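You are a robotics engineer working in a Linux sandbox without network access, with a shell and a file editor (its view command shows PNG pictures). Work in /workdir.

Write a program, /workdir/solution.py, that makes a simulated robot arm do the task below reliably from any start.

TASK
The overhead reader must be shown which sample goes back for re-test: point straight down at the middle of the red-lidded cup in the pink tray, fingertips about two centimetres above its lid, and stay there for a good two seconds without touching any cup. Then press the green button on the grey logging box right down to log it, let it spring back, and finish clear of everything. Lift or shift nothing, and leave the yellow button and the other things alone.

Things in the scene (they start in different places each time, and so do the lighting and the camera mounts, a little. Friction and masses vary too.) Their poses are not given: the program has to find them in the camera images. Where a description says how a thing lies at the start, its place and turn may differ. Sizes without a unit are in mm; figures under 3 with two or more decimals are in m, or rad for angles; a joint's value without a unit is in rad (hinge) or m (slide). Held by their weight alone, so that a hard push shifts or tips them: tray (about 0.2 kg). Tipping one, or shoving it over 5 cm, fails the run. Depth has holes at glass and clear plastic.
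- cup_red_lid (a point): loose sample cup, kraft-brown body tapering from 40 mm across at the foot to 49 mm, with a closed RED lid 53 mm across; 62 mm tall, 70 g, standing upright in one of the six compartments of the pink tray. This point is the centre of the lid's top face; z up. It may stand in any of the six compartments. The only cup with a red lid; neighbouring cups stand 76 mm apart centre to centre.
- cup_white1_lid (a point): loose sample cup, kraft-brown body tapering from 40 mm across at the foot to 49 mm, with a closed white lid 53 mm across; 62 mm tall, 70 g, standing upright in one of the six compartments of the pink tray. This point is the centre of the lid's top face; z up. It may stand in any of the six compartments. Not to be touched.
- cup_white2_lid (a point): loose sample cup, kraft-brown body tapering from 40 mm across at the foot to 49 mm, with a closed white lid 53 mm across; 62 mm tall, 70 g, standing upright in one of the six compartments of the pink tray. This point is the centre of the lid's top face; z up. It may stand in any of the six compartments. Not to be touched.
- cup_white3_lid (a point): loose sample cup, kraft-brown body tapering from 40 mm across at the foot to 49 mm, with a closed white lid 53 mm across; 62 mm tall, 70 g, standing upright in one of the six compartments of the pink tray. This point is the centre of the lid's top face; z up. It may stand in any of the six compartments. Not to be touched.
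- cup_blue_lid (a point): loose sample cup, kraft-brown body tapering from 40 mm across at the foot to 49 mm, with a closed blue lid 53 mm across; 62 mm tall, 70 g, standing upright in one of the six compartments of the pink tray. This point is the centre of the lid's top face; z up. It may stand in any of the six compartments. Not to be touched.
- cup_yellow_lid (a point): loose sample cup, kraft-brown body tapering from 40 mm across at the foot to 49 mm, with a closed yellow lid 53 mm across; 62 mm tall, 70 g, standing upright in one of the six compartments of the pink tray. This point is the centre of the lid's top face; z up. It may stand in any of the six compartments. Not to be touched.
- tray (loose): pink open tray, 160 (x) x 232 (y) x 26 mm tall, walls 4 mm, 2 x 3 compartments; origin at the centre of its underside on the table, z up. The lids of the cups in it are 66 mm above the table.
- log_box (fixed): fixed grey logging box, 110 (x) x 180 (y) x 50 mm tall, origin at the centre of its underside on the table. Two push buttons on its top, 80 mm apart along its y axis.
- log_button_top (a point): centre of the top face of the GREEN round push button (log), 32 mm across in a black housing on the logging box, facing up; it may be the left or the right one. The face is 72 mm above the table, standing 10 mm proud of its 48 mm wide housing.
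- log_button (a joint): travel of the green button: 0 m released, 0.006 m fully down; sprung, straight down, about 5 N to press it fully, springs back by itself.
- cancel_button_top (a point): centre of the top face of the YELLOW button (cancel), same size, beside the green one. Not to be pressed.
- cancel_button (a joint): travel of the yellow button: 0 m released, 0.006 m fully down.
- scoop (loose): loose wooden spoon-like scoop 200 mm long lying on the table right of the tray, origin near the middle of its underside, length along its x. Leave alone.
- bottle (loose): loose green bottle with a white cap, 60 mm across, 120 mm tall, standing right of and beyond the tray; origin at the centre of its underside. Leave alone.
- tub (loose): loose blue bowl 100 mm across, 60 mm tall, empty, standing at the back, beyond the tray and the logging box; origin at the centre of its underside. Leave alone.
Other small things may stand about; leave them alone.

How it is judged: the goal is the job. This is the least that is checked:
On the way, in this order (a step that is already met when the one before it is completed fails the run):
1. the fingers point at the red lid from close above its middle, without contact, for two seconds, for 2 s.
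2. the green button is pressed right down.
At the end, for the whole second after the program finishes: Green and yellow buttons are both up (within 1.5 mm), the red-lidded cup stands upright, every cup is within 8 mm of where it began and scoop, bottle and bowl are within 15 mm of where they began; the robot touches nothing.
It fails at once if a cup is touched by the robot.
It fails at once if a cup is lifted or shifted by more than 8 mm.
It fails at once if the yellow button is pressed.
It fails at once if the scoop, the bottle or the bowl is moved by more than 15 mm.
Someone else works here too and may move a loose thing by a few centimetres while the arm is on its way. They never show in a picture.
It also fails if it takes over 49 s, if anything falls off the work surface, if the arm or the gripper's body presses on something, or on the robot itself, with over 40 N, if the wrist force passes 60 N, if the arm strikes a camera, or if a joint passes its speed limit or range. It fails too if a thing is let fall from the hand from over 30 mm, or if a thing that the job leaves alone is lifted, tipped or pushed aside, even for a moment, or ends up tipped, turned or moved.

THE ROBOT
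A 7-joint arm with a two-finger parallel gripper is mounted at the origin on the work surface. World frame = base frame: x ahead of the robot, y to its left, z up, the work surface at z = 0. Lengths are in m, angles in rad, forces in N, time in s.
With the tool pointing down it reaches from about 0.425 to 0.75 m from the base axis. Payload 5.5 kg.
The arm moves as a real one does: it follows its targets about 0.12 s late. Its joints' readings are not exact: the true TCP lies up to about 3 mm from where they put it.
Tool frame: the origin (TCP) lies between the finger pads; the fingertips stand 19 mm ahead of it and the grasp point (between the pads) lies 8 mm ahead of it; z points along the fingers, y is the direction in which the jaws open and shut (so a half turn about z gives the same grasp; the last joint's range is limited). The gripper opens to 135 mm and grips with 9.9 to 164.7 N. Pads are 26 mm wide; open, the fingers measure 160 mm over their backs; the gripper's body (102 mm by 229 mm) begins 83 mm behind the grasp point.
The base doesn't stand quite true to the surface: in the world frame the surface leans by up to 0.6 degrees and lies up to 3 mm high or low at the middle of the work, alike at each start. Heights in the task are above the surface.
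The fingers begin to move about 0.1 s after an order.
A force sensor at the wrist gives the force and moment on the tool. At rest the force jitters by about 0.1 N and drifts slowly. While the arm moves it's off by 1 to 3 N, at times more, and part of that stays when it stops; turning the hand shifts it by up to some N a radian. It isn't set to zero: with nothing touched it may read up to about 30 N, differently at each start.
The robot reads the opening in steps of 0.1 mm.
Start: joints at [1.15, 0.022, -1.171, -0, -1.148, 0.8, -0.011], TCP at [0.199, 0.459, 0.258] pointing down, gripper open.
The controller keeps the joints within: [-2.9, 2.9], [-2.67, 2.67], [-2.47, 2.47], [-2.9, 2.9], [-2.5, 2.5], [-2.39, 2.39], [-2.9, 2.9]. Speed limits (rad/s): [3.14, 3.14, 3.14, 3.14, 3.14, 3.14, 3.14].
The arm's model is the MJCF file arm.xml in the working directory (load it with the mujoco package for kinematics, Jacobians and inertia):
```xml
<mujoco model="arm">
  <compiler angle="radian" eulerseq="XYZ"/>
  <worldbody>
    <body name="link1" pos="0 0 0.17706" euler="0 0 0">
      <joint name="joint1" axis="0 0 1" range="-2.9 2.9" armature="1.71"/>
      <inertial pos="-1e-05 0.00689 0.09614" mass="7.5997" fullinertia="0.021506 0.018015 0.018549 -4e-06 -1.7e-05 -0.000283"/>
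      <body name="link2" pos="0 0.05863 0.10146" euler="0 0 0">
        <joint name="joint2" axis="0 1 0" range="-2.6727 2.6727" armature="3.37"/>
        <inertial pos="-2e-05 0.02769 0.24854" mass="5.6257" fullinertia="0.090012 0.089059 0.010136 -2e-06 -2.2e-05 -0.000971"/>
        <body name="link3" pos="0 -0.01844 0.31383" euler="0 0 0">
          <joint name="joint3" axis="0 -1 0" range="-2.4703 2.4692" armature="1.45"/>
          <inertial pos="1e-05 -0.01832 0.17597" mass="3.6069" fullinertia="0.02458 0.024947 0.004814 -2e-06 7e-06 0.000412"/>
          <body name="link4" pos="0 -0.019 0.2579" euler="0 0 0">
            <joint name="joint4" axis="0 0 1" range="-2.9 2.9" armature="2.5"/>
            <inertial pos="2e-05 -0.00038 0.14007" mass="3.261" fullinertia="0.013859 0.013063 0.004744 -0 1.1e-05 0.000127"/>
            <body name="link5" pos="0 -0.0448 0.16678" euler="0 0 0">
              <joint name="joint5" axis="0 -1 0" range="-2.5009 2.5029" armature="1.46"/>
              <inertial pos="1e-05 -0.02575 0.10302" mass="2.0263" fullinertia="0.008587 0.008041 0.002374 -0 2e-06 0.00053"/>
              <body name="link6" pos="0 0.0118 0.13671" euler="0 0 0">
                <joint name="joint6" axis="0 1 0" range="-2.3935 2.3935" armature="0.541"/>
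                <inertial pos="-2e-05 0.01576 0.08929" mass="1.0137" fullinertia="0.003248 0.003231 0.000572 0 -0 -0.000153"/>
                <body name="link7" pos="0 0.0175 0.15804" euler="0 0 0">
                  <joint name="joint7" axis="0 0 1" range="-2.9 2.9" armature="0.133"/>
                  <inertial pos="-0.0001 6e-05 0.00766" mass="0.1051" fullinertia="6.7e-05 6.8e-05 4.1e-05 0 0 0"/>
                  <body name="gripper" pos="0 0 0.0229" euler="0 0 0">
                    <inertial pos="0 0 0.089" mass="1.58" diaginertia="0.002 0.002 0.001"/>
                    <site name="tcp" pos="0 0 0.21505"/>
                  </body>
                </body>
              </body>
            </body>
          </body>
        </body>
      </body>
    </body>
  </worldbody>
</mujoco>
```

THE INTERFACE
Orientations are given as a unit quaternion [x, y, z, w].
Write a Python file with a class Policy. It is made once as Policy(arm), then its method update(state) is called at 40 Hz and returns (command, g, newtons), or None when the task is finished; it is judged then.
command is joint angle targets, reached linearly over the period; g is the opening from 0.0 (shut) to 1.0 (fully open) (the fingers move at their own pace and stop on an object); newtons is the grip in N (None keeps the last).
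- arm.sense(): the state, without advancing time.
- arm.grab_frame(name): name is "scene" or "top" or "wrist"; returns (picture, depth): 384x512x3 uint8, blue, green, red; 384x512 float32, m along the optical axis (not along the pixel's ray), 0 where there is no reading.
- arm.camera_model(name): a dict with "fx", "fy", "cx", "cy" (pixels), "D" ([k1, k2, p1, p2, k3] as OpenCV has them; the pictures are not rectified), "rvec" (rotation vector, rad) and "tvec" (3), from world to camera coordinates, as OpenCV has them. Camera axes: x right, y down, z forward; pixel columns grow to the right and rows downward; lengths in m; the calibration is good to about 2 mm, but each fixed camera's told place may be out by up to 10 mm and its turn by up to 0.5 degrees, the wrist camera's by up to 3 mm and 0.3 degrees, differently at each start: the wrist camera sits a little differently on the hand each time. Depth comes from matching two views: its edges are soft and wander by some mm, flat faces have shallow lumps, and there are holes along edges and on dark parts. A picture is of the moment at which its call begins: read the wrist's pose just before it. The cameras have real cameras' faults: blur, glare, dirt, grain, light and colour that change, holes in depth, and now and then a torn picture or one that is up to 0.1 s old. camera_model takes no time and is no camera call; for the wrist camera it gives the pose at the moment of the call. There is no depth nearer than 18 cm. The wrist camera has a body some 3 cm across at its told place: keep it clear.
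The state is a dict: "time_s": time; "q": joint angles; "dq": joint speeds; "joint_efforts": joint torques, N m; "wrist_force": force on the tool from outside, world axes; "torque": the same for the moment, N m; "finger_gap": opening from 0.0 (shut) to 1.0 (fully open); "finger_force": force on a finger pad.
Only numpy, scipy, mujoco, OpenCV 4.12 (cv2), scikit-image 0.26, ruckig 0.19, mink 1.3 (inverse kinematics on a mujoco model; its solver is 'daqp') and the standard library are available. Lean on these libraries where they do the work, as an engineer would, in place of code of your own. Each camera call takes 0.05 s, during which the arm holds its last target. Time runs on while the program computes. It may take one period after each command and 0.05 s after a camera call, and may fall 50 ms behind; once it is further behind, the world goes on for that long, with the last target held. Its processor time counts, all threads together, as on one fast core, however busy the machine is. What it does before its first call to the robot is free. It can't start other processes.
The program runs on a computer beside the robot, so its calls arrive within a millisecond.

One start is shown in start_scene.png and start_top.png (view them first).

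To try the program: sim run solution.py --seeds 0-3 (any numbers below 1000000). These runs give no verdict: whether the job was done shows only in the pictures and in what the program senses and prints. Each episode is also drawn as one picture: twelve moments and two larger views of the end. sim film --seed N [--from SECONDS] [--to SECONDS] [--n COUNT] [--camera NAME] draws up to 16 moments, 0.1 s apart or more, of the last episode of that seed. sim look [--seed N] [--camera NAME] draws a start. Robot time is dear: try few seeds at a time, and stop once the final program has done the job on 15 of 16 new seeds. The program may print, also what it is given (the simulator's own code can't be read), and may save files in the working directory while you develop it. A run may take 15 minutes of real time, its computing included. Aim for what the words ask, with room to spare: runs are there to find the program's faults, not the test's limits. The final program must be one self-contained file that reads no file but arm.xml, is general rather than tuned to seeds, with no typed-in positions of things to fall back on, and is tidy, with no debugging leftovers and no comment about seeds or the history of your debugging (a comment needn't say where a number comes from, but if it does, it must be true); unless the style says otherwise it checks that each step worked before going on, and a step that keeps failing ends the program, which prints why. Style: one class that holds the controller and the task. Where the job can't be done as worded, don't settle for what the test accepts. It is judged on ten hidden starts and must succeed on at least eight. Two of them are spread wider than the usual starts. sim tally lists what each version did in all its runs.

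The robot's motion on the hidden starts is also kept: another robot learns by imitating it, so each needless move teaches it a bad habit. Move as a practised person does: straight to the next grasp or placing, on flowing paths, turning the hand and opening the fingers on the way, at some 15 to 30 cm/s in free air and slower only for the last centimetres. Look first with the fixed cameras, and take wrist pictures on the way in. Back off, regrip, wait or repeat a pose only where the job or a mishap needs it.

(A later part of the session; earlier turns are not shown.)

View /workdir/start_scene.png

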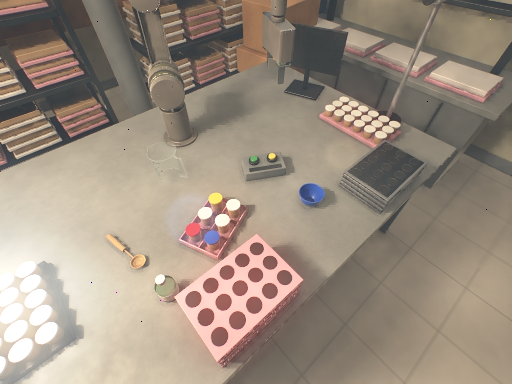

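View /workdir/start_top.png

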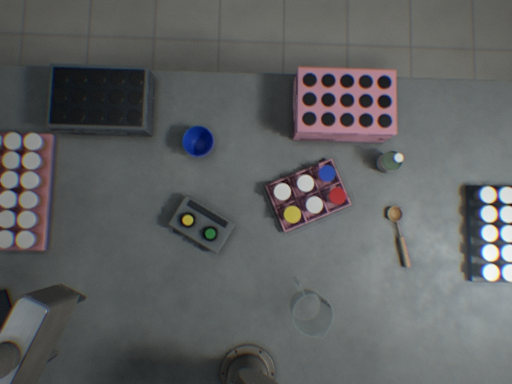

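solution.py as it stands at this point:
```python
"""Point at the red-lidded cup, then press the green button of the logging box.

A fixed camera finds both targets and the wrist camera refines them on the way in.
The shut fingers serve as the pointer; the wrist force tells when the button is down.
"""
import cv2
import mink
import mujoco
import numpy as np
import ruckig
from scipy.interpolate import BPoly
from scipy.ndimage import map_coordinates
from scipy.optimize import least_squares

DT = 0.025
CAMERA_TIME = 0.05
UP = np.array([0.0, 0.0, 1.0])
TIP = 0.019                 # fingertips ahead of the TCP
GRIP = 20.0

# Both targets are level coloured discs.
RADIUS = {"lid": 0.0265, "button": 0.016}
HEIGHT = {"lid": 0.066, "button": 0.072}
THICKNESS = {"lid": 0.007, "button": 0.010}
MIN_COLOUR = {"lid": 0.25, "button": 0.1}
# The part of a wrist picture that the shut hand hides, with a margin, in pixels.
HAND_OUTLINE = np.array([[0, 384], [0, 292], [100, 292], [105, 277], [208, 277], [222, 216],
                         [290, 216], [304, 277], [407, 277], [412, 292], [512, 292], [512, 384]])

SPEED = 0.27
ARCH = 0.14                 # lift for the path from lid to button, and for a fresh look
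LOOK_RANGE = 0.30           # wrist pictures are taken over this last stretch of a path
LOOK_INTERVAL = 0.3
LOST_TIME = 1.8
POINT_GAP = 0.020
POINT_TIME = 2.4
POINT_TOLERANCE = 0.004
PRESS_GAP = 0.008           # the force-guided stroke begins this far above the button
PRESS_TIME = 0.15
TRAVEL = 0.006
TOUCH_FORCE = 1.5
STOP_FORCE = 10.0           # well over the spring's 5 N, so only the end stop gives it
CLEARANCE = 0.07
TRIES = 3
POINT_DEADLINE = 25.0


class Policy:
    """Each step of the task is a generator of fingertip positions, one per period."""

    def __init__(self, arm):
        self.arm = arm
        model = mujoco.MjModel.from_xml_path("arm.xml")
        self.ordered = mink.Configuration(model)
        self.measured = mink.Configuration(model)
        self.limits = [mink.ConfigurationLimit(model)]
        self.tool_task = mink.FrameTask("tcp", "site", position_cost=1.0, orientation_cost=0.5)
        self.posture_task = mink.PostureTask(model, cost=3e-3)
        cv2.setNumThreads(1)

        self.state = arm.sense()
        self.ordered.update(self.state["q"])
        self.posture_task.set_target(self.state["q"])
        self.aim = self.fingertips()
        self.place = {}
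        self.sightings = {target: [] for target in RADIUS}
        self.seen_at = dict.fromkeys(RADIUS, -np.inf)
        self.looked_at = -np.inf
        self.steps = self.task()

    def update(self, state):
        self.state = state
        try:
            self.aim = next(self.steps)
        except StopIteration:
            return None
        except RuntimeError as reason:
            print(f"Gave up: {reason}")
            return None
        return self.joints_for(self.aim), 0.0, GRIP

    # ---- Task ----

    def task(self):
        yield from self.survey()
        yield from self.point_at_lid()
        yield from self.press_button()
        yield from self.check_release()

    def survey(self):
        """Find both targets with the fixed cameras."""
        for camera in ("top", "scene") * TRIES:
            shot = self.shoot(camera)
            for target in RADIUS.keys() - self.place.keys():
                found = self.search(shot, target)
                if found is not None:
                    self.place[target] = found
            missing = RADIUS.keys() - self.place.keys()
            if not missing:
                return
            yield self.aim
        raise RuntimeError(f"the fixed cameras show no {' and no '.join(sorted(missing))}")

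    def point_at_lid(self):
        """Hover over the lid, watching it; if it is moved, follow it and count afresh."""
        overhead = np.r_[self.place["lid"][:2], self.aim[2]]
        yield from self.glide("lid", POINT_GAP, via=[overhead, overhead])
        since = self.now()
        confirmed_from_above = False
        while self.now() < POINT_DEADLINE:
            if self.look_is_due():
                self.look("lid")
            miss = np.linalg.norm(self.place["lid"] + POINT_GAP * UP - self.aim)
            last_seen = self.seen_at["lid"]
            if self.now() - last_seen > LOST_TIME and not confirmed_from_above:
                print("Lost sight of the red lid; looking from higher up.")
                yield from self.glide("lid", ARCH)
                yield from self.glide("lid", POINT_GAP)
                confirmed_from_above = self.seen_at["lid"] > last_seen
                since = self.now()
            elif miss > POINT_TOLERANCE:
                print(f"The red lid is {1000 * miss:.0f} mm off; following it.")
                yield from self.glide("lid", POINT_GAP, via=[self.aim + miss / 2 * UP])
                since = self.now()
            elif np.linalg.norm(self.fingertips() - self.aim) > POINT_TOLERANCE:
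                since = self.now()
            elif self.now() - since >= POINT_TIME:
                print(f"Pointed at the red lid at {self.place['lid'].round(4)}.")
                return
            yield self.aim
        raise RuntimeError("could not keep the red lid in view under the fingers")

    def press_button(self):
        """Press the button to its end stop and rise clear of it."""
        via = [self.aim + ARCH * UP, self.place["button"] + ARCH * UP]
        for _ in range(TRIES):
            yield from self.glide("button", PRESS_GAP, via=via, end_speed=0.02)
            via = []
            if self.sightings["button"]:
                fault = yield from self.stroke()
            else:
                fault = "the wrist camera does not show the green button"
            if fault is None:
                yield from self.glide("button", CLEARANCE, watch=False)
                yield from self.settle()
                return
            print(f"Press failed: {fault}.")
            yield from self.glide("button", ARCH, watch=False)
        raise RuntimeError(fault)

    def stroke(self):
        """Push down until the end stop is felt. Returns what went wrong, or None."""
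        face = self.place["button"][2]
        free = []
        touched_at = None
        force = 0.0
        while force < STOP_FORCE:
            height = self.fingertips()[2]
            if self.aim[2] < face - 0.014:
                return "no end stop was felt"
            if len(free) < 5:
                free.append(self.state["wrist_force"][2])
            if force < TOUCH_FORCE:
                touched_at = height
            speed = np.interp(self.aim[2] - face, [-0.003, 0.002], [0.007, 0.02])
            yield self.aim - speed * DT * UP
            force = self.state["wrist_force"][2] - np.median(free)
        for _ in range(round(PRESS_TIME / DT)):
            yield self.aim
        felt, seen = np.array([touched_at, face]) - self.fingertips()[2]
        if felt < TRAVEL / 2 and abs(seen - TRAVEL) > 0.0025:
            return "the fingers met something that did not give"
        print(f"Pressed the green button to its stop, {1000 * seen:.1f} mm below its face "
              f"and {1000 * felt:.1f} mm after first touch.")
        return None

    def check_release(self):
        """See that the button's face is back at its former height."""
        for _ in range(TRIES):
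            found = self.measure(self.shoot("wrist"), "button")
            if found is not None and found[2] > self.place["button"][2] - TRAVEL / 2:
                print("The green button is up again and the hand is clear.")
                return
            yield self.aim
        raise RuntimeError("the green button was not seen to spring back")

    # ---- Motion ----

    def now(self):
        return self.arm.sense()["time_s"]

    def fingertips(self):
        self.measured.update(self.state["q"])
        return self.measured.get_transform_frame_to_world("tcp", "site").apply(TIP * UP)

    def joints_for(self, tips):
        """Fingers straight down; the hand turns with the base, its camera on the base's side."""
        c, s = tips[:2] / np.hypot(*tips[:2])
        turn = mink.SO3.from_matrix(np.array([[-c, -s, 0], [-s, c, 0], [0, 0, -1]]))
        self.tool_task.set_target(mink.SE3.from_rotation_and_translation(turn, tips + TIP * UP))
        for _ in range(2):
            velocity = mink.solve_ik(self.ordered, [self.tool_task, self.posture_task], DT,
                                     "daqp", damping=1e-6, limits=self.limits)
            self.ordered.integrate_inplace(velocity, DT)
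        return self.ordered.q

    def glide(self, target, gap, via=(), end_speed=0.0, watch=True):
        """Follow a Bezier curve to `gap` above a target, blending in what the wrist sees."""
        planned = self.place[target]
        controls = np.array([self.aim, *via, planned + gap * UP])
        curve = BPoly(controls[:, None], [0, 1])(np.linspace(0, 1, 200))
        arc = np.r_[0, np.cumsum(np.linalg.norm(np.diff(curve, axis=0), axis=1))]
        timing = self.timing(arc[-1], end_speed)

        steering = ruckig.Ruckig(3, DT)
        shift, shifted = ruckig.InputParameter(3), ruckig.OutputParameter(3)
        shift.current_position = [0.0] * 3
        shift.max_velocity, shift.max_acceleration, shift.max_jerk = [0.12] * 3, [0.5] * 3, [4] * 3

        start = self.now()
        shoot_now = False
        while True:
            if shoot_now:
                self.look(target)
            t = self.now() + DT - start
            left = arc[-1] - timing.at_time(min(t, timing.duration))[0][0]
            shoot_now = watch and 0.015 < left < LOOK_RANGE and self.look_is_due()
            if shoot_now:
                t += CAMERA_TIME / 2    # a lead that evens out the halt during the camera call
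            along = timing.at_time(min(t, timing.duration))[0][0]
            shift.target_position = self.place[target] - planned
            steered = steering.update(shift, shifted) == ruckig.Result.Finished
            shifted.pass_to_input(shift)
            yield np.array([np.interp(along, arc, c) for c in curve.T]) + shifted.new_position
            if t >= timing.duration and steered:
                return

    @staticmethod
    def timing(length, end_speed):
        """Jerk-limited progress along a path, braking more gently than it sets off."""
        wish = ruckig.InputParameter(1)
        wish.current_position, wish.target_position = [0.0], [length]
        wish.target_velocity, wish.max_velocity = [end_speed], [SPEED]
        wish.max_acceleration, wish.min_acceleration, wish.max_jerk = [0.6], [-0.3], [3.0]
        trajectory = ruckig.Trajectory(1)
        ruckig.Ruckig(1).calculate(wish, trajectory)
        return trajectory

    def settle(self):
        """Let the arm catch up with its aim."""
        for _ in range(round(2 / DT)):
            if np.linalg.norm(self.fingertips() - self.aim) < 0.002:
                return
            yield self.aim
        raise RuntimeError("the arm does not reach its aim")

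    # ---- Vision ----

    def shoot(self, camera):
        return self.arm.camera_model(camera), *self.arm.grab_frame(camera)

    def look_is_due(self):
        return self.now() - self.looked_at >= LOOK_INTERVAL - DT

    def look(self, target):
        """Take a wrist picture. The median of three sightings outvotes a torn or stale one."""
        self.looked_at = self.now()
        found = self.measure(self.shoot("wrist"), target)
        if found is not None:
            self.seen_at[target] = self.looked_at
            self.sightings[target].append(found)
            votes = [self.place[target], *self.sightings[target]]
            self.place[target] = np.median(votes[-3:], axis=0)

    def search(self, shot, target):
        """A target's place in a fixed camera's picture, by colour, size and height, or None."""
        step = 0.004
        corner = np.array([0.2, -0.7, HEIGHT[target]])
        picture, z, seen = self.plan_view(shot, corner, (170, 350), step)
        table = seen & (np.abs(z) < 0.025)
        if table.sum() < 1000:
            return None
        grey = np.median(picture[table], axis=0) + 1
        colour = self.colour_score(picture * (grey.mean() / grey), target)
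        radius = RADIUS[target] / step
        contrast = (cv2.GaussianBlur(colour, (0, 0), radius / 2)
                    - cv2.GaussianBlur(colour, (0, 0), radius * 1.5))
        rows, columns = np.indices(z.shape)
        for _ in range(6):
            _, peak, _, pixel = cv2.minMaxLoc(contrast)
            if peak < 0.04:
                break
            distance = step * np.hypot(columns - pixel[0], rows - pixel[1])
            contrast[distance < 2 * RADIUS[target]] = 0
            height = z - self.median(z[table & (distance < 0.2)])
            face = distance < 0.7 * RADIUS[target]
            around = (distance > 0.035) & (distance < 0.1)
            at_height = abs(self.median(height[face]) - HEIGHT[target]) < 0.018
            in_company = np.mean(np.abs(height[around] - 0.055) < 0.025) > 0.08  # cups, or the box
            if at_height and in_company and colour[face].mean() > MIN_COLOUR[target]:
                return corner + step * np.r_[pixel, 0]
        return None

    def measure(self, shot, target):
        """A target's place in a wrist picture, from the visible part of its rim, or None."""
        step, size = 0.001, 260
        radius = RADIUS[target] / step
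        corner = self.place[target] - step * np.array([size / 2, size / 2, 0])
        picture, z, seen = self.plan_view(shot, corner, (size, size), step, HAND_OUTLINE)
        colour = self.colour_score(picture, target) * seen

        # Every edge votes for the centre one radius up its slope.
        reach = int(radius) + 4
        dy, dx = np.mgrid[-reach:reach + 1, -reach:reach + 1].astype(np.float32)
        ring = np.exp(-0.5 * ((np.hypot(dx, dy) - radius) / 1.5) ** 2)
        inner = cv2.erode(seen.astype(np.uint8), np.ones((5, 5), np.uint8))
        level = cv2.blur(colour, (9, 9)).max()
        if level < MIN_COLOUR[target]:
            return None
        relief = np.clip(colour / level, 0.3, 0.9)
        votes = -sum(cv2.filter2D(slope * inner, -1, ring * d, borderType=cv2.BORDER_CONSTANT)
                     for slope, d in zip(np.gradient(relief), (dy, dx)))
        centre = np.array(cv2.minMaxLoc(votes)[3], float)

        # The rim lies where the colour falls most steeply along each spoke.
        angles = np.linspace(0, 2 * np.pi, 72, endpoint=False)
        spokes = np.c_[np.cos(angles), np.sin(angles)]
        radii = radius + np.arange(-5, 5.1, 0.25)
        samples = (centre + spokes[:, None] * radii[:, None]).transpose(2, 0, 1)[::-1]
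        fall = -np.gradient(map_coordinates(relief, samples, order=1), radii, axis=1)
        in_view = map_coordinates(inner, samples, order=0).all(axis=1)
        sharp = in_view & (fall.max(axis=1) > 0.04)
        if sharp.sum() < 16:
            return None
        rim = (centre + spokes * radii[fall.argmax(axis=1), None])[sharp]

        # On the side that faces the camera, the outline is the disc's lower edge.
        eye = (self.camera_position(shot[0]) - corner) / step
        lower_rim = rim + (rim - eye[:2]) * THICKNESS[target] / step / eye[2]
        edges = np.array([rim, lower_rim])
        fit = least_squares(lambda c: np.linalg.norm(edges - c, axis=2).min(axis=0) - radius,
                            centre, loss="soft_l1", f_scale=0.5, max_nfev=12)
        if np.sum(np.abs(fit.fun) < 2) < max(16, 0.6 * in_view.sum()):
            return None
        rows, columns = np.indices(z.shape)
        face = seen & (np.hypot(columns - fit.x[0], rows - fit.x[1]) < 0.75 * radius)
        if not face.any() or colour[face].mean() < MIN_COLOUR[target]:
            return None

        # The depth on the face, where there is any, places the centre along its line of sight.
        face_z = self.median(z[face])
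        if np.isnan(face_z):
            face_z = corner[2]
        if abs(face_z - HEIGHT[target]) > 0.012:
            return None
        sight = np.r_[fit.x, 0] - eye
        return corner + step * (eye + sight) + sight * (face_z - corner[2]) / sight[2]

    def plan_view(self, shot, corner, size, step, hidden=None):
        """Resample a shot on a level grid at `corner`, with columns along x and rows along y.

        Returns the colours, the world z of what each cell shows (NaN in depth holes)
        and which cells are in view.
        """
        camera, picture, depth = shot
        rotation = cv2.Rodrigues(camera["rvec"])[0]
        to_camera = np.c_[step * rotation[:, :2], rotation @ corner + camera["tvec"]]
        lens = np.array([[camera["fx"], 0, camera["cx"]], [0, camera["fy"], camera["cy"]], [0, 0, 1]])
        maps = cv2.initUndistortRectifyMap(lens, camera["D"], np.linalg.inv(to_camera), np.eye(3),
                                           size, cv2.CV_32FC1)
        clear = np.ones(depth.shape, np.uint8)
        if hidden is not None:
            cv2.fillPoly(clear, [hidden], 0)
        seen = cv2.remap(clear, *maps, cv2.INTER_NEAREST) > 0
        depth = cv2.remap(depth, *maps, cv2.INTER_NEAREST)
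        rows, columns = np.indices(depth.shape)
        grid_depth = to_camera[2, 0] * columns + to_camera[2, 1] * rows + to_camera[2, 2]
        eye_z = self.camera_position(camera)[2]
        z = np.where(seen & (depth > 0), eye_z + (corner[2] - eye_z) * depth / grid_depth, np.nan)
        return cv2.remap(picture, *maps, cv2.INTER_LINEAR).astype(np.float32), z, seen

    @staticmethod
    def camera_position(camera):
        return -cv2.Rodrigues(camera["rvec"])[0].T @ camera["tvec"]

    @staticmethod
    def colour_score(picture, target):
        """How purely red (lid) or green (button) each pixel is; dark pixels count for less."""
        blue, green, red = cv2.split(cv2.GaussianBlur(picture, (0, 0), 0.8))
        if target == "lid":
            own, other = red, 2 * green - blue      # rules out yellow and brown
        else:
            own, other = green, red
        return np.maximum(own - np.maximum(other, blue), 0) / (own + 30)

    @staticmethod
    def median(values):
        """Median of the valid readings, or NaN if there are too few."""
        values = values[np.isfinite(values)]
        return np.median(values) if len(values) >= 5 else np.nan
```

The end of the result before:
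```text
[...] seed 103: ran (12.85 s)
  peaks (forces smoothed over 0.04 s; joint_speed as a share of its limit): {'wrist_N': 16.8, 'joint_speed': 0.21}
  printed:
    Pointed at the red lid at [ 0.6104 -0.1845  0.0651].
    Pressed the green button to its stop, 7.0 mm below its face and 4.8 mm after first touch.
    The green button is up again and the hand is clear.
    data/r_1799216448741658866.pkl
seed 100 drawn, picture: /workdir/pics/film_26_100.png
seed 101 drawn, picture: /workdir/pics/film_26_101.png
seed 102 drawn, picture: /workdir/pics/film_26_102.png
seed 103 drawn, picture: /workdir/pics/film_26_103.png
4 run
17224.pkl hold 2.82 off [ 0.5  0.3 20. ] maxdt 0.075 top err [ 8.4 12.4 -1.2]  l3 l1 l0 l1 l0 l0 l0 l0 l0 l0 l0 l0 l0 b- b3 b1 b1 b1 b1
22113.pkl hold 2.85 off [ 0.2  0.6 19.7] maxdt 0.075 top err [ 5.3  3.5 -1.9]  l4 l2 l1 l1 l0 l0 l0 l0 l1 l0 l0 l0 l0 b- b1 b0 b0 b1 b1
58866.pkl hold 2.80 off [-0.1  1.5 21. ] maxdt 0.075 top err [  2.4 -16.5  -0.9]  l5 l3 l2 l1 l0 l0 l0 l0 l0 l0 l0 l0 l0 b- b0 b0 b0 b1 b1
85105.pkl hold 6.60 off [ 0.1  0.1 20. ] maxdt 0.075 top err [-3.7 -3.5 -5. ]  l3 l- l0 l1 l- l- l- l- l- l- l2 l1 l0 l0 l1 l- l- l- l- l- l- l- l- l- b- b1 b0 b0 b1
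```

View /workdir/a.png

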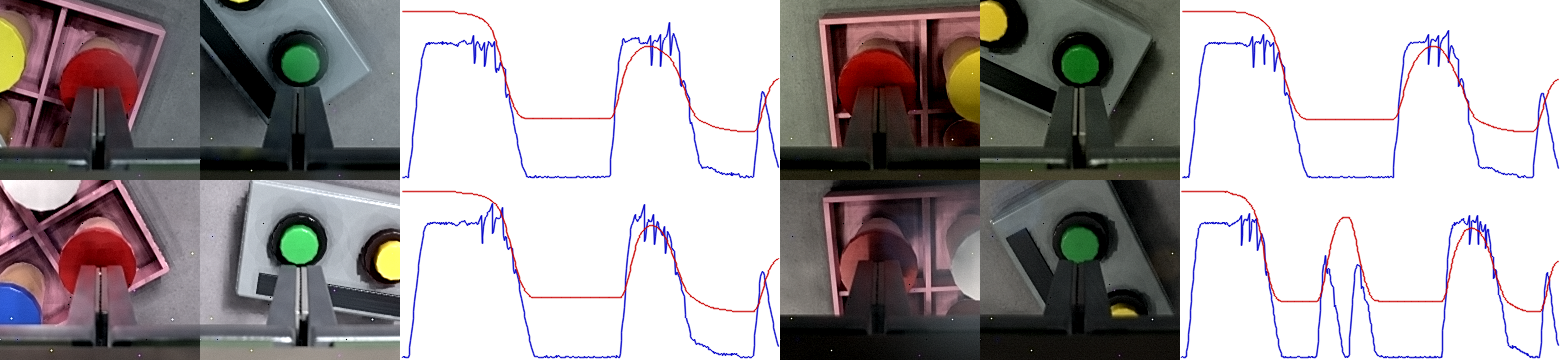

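```bash
cd /workdir; cat > v4.py <<'E'
import pickle,glob,numpy as np
from solution import *
P=Policy.__new__(Policy);rows=[]
for f,ids in(('data/*85105.pkl',(2,7)),('old/*08569.pkl',(9,)),('old/*22206.pkl',(20,))):
  log,shots,pl=pickle.load(open(glob.glob(f)[0],'rb'))
  for i in ids:
    sh=shots[i][2];im,z,seen=P.plan_view(sh,pl['lid']-[.06,.06,0],(120,120),.001,HAND_OUTLINE)
    c=P.colour_score(im,'lid')*seen;dark=np.percentile(sh[1][::4,::4].min(2),2)
    c2=P.colour_score(np.maximum(im-dark,0),'lid')*seen
    print(c.max(),c2.max(),dark,c[40:80:5,46].round(2),im[40:80:10,46].tolist())
    cm=lambda x:cv2.applyColorMap(np.clip(np.nan_to_num(x)*255,0,255).astype('u1'),cv2.COLORMAP_TURBO)
    rows.append(np.hstack([im.astype('u1'),cm(c/c.max()),cm(c2/c2.max()),cm(z/.08)]))
cv2.imwrite('b.png',cv2.resize(np.vstack(rows),None,fx=2,fy=2))
E
python3 v4.py
```

View /workdir/b.png

```text
0.31689957 0.3168995629538566 0.0 [0.15 0.21 0.22 0.22 0.22 0.22 0.22 0.24] [[160.0, 160.0, 194.0], [179.0, 181.0, 240.0], [177.0, 178.0, 237.0], [172.0, 174.0, 233.0]]
0.5292481 0.5292480764911023 0.0 [0.38 0.   0.   0.43 0.5  0.37 0.11 0.06] [[89.0, 92.0, 168.0], [69.0, 71.0, 145.0], [9.0, 9.0, 53.0], [26.0, 15.0, 33.0]]
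0.8239999 0.8239999012213507 0.0 [0.8  0.82 0.8  0.79 0.79 0.8  0.81 0.81] [[0.0, 0.0, 128.0], [0.0, 0.0, 119.0], [0.0, 0.0, 116.0], [0.0, 0.0, 125.0]]
0.795323 0.7953230841744183 0.0 [0.   0.79 0.78 0.76 0.72 0.7  0.64 0.48] [[10.0, 10.0, 121.0], [0.0, 0.0, 106.0], [0.0, 0.0, 78.0], [0.0, 0.0, 55.0]]
```

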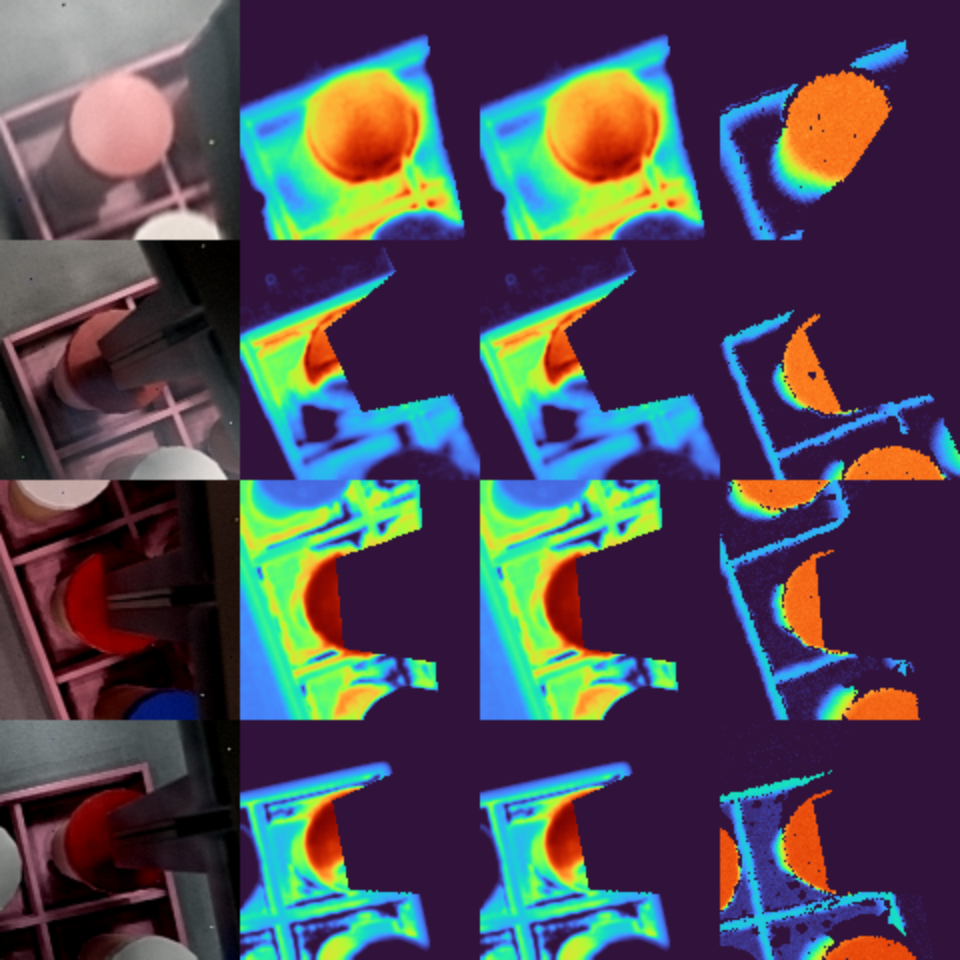

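```bash
cd /workdir; cp solution.py prev.py; python3 - <<'E'
s=open('solution.py').read()
def rep(a,b):
    global s
    assert s.count(a)==1,a
    s=s.replace(a,b)
rep('''MIN_COLOUR = {"lid": 0.25, "button": 0.1}
''','''# The least colour score for finding a target, and for following it through glare.
FIND_COLOUR = {"lid": 0.25, "button": 0.1}
FOLLOW_COLOUR = {"lid": 0.15, "button": 0.06}
''')
rep("mean() > MIN_COLOUR","mean() > FIND_COLOUR")
rep("level < MIN_COLOUR","level < FOLLOW_COLOUR")
rep("mean() < MIN_COLOUR[target]","mean() < max(FOLLOW_COLOUR[target], level / 2)")
rep('''        colour = self.colour_score(picture, target) * seen
''','''        colour = self.colour_score(picture, target) * seen
        colour[z < corner[2] - 0.03] = 0    # the pink tray is reddish too, but lies lower
''')
rep('''        found = self.measure(self.shoot("wrist"), target)
''','''        shot = self.shoot("wrist")
        found = self.measure(shot, target)
''')
rep('''votes[-3:], axis=0)
''','''votes[-3:], axis=0)
        elif target == "lid" and self.sightings[target] and self.lid_in_place(shot):
            self.seen_at[target] = self.looked_at

    def lid_in_place(self, shot):
        """Whether depth alone shows the lid's outline where it was last seen."""
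        step, half = 0.001, 40
        corner = self.place["lid"] - step * np.array([half, half, 0])
        _, z, _ = self.plan_view(shot, corner, (2 * half, 2 * half), step, HAND_OUTLINE)
        past_rim = step * np.hypot(*(np.indices(z.shape) - half)) - RADIUS["lid"]
        valid = np.isfinite(z)
        flush = np.abs(z - corner[2]) < 0.006
        inside = flush[valid & (past_rim < -0.002)]
        outside = flush[valid & (past_rim > 0.003) & (past_rim < 0.01)]
        return min(len(inside), len(outside)) > 50 and inside.mean() > 0.9 and outside.mean() < 0.1
''')
open('solution.py','w').write(s)
E
mv data/r_* old;  python3 - <<'E'
import pickle,glob,numpy as np,prev,solution
L=[pickle.load(open(f,'rb')) for f in sorted(glob.glob('old/r_*'))];med={}
for M in(prev,solution):
    P=M.Policy.__new__(M.Policy);e={'lid':[],'button':[]};med[M]=[]
    for log,shots,pl in L:
        P.place=pl
        for k in e:
            r=np.array([x for x in(P.measure(s[2],k) for s in shots if s[0]=='wrist') if x is not None])
            e[k]+=list(np.linalg.norm(r-np.median(r,0),axis=1)*1e3);med[M].append(np.median(r,0))
    for k in e:print(M.__name__,k,len(e[k]),np.median(e[k]),np.sort(e[k])[-6:].round())
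print((np.linalg.norm(np.array(med[prev])-med[solution],axis=1)*1e3).round(1)[::2])
for log,shots,pl in L[4:]:
    still=[s[2] for s in shots if s[0]=='wrist' and abs(s[1]['dq']).max()<.01 and np.linalg.norm(s[3]['lid']-pl['lid'])<.003 and P.camera_position(s[2][0])[2]<.29];o=[]
    for d in([0,0],[.007,0],[-.007,0],[0,.007],[0,-.007],[0,.012],[0,-.012]):
        P.place={'lid':pl['lid']+np.r_[d,0]};o.append(int(sum(P.lid_in_place(s) for s in still)))
    print(len(still),o)
E
```

```text
prev lid 270 0.3993815286643789 [ 5.  5.  5.  6.  8. 14.]
prev button 106 0.7825878260101802 [ 4.  5.  5.  6.  7. 15.]
solution lid 260 0.4888567802338999 [  5.   5.   5.   6.  14. 137.]
solution button 106 0.7825878260101802 [ 4.  5.  5.  6.  7. 15.]
[0.2 0.7 0.1 1.2 0.2 2.5 0.  0.4 0.8 0.5 0.6 0.3 1.6 0.8 0.2 0.4 0.8 0.6]
8 [8, 0, 0, 0, 8, 0, 0]
9 [9, 0, 2, 0, 0, 0, 0]
9 [9, 0, 9, 0, 0, 0, 0]
8 [8, 0, 8, 0, 0, 0, 0]
8 [8, 0, 1, 0, 1, 0, 0]
8 [8, 0, 8, 0, 0, 0, 0]
8 [8, 0, 8, 0, 0, 0, 0]
8 [8, 0, 8, 0, 0, 0, 0]
8 [8, 0, 0, 0, 0, 0, 0]
8 [8, 0, 8, 0, 0, 0, 0]
8 [8, 0, 8, 0, 0, 0, 0]
8 [8, 0, 8, 0, 0, 0, 0]
8 [8, 0, 8, 0, 0, 0, 0]
12 [12, 0, 12, 0, 0, 0, 0]
```

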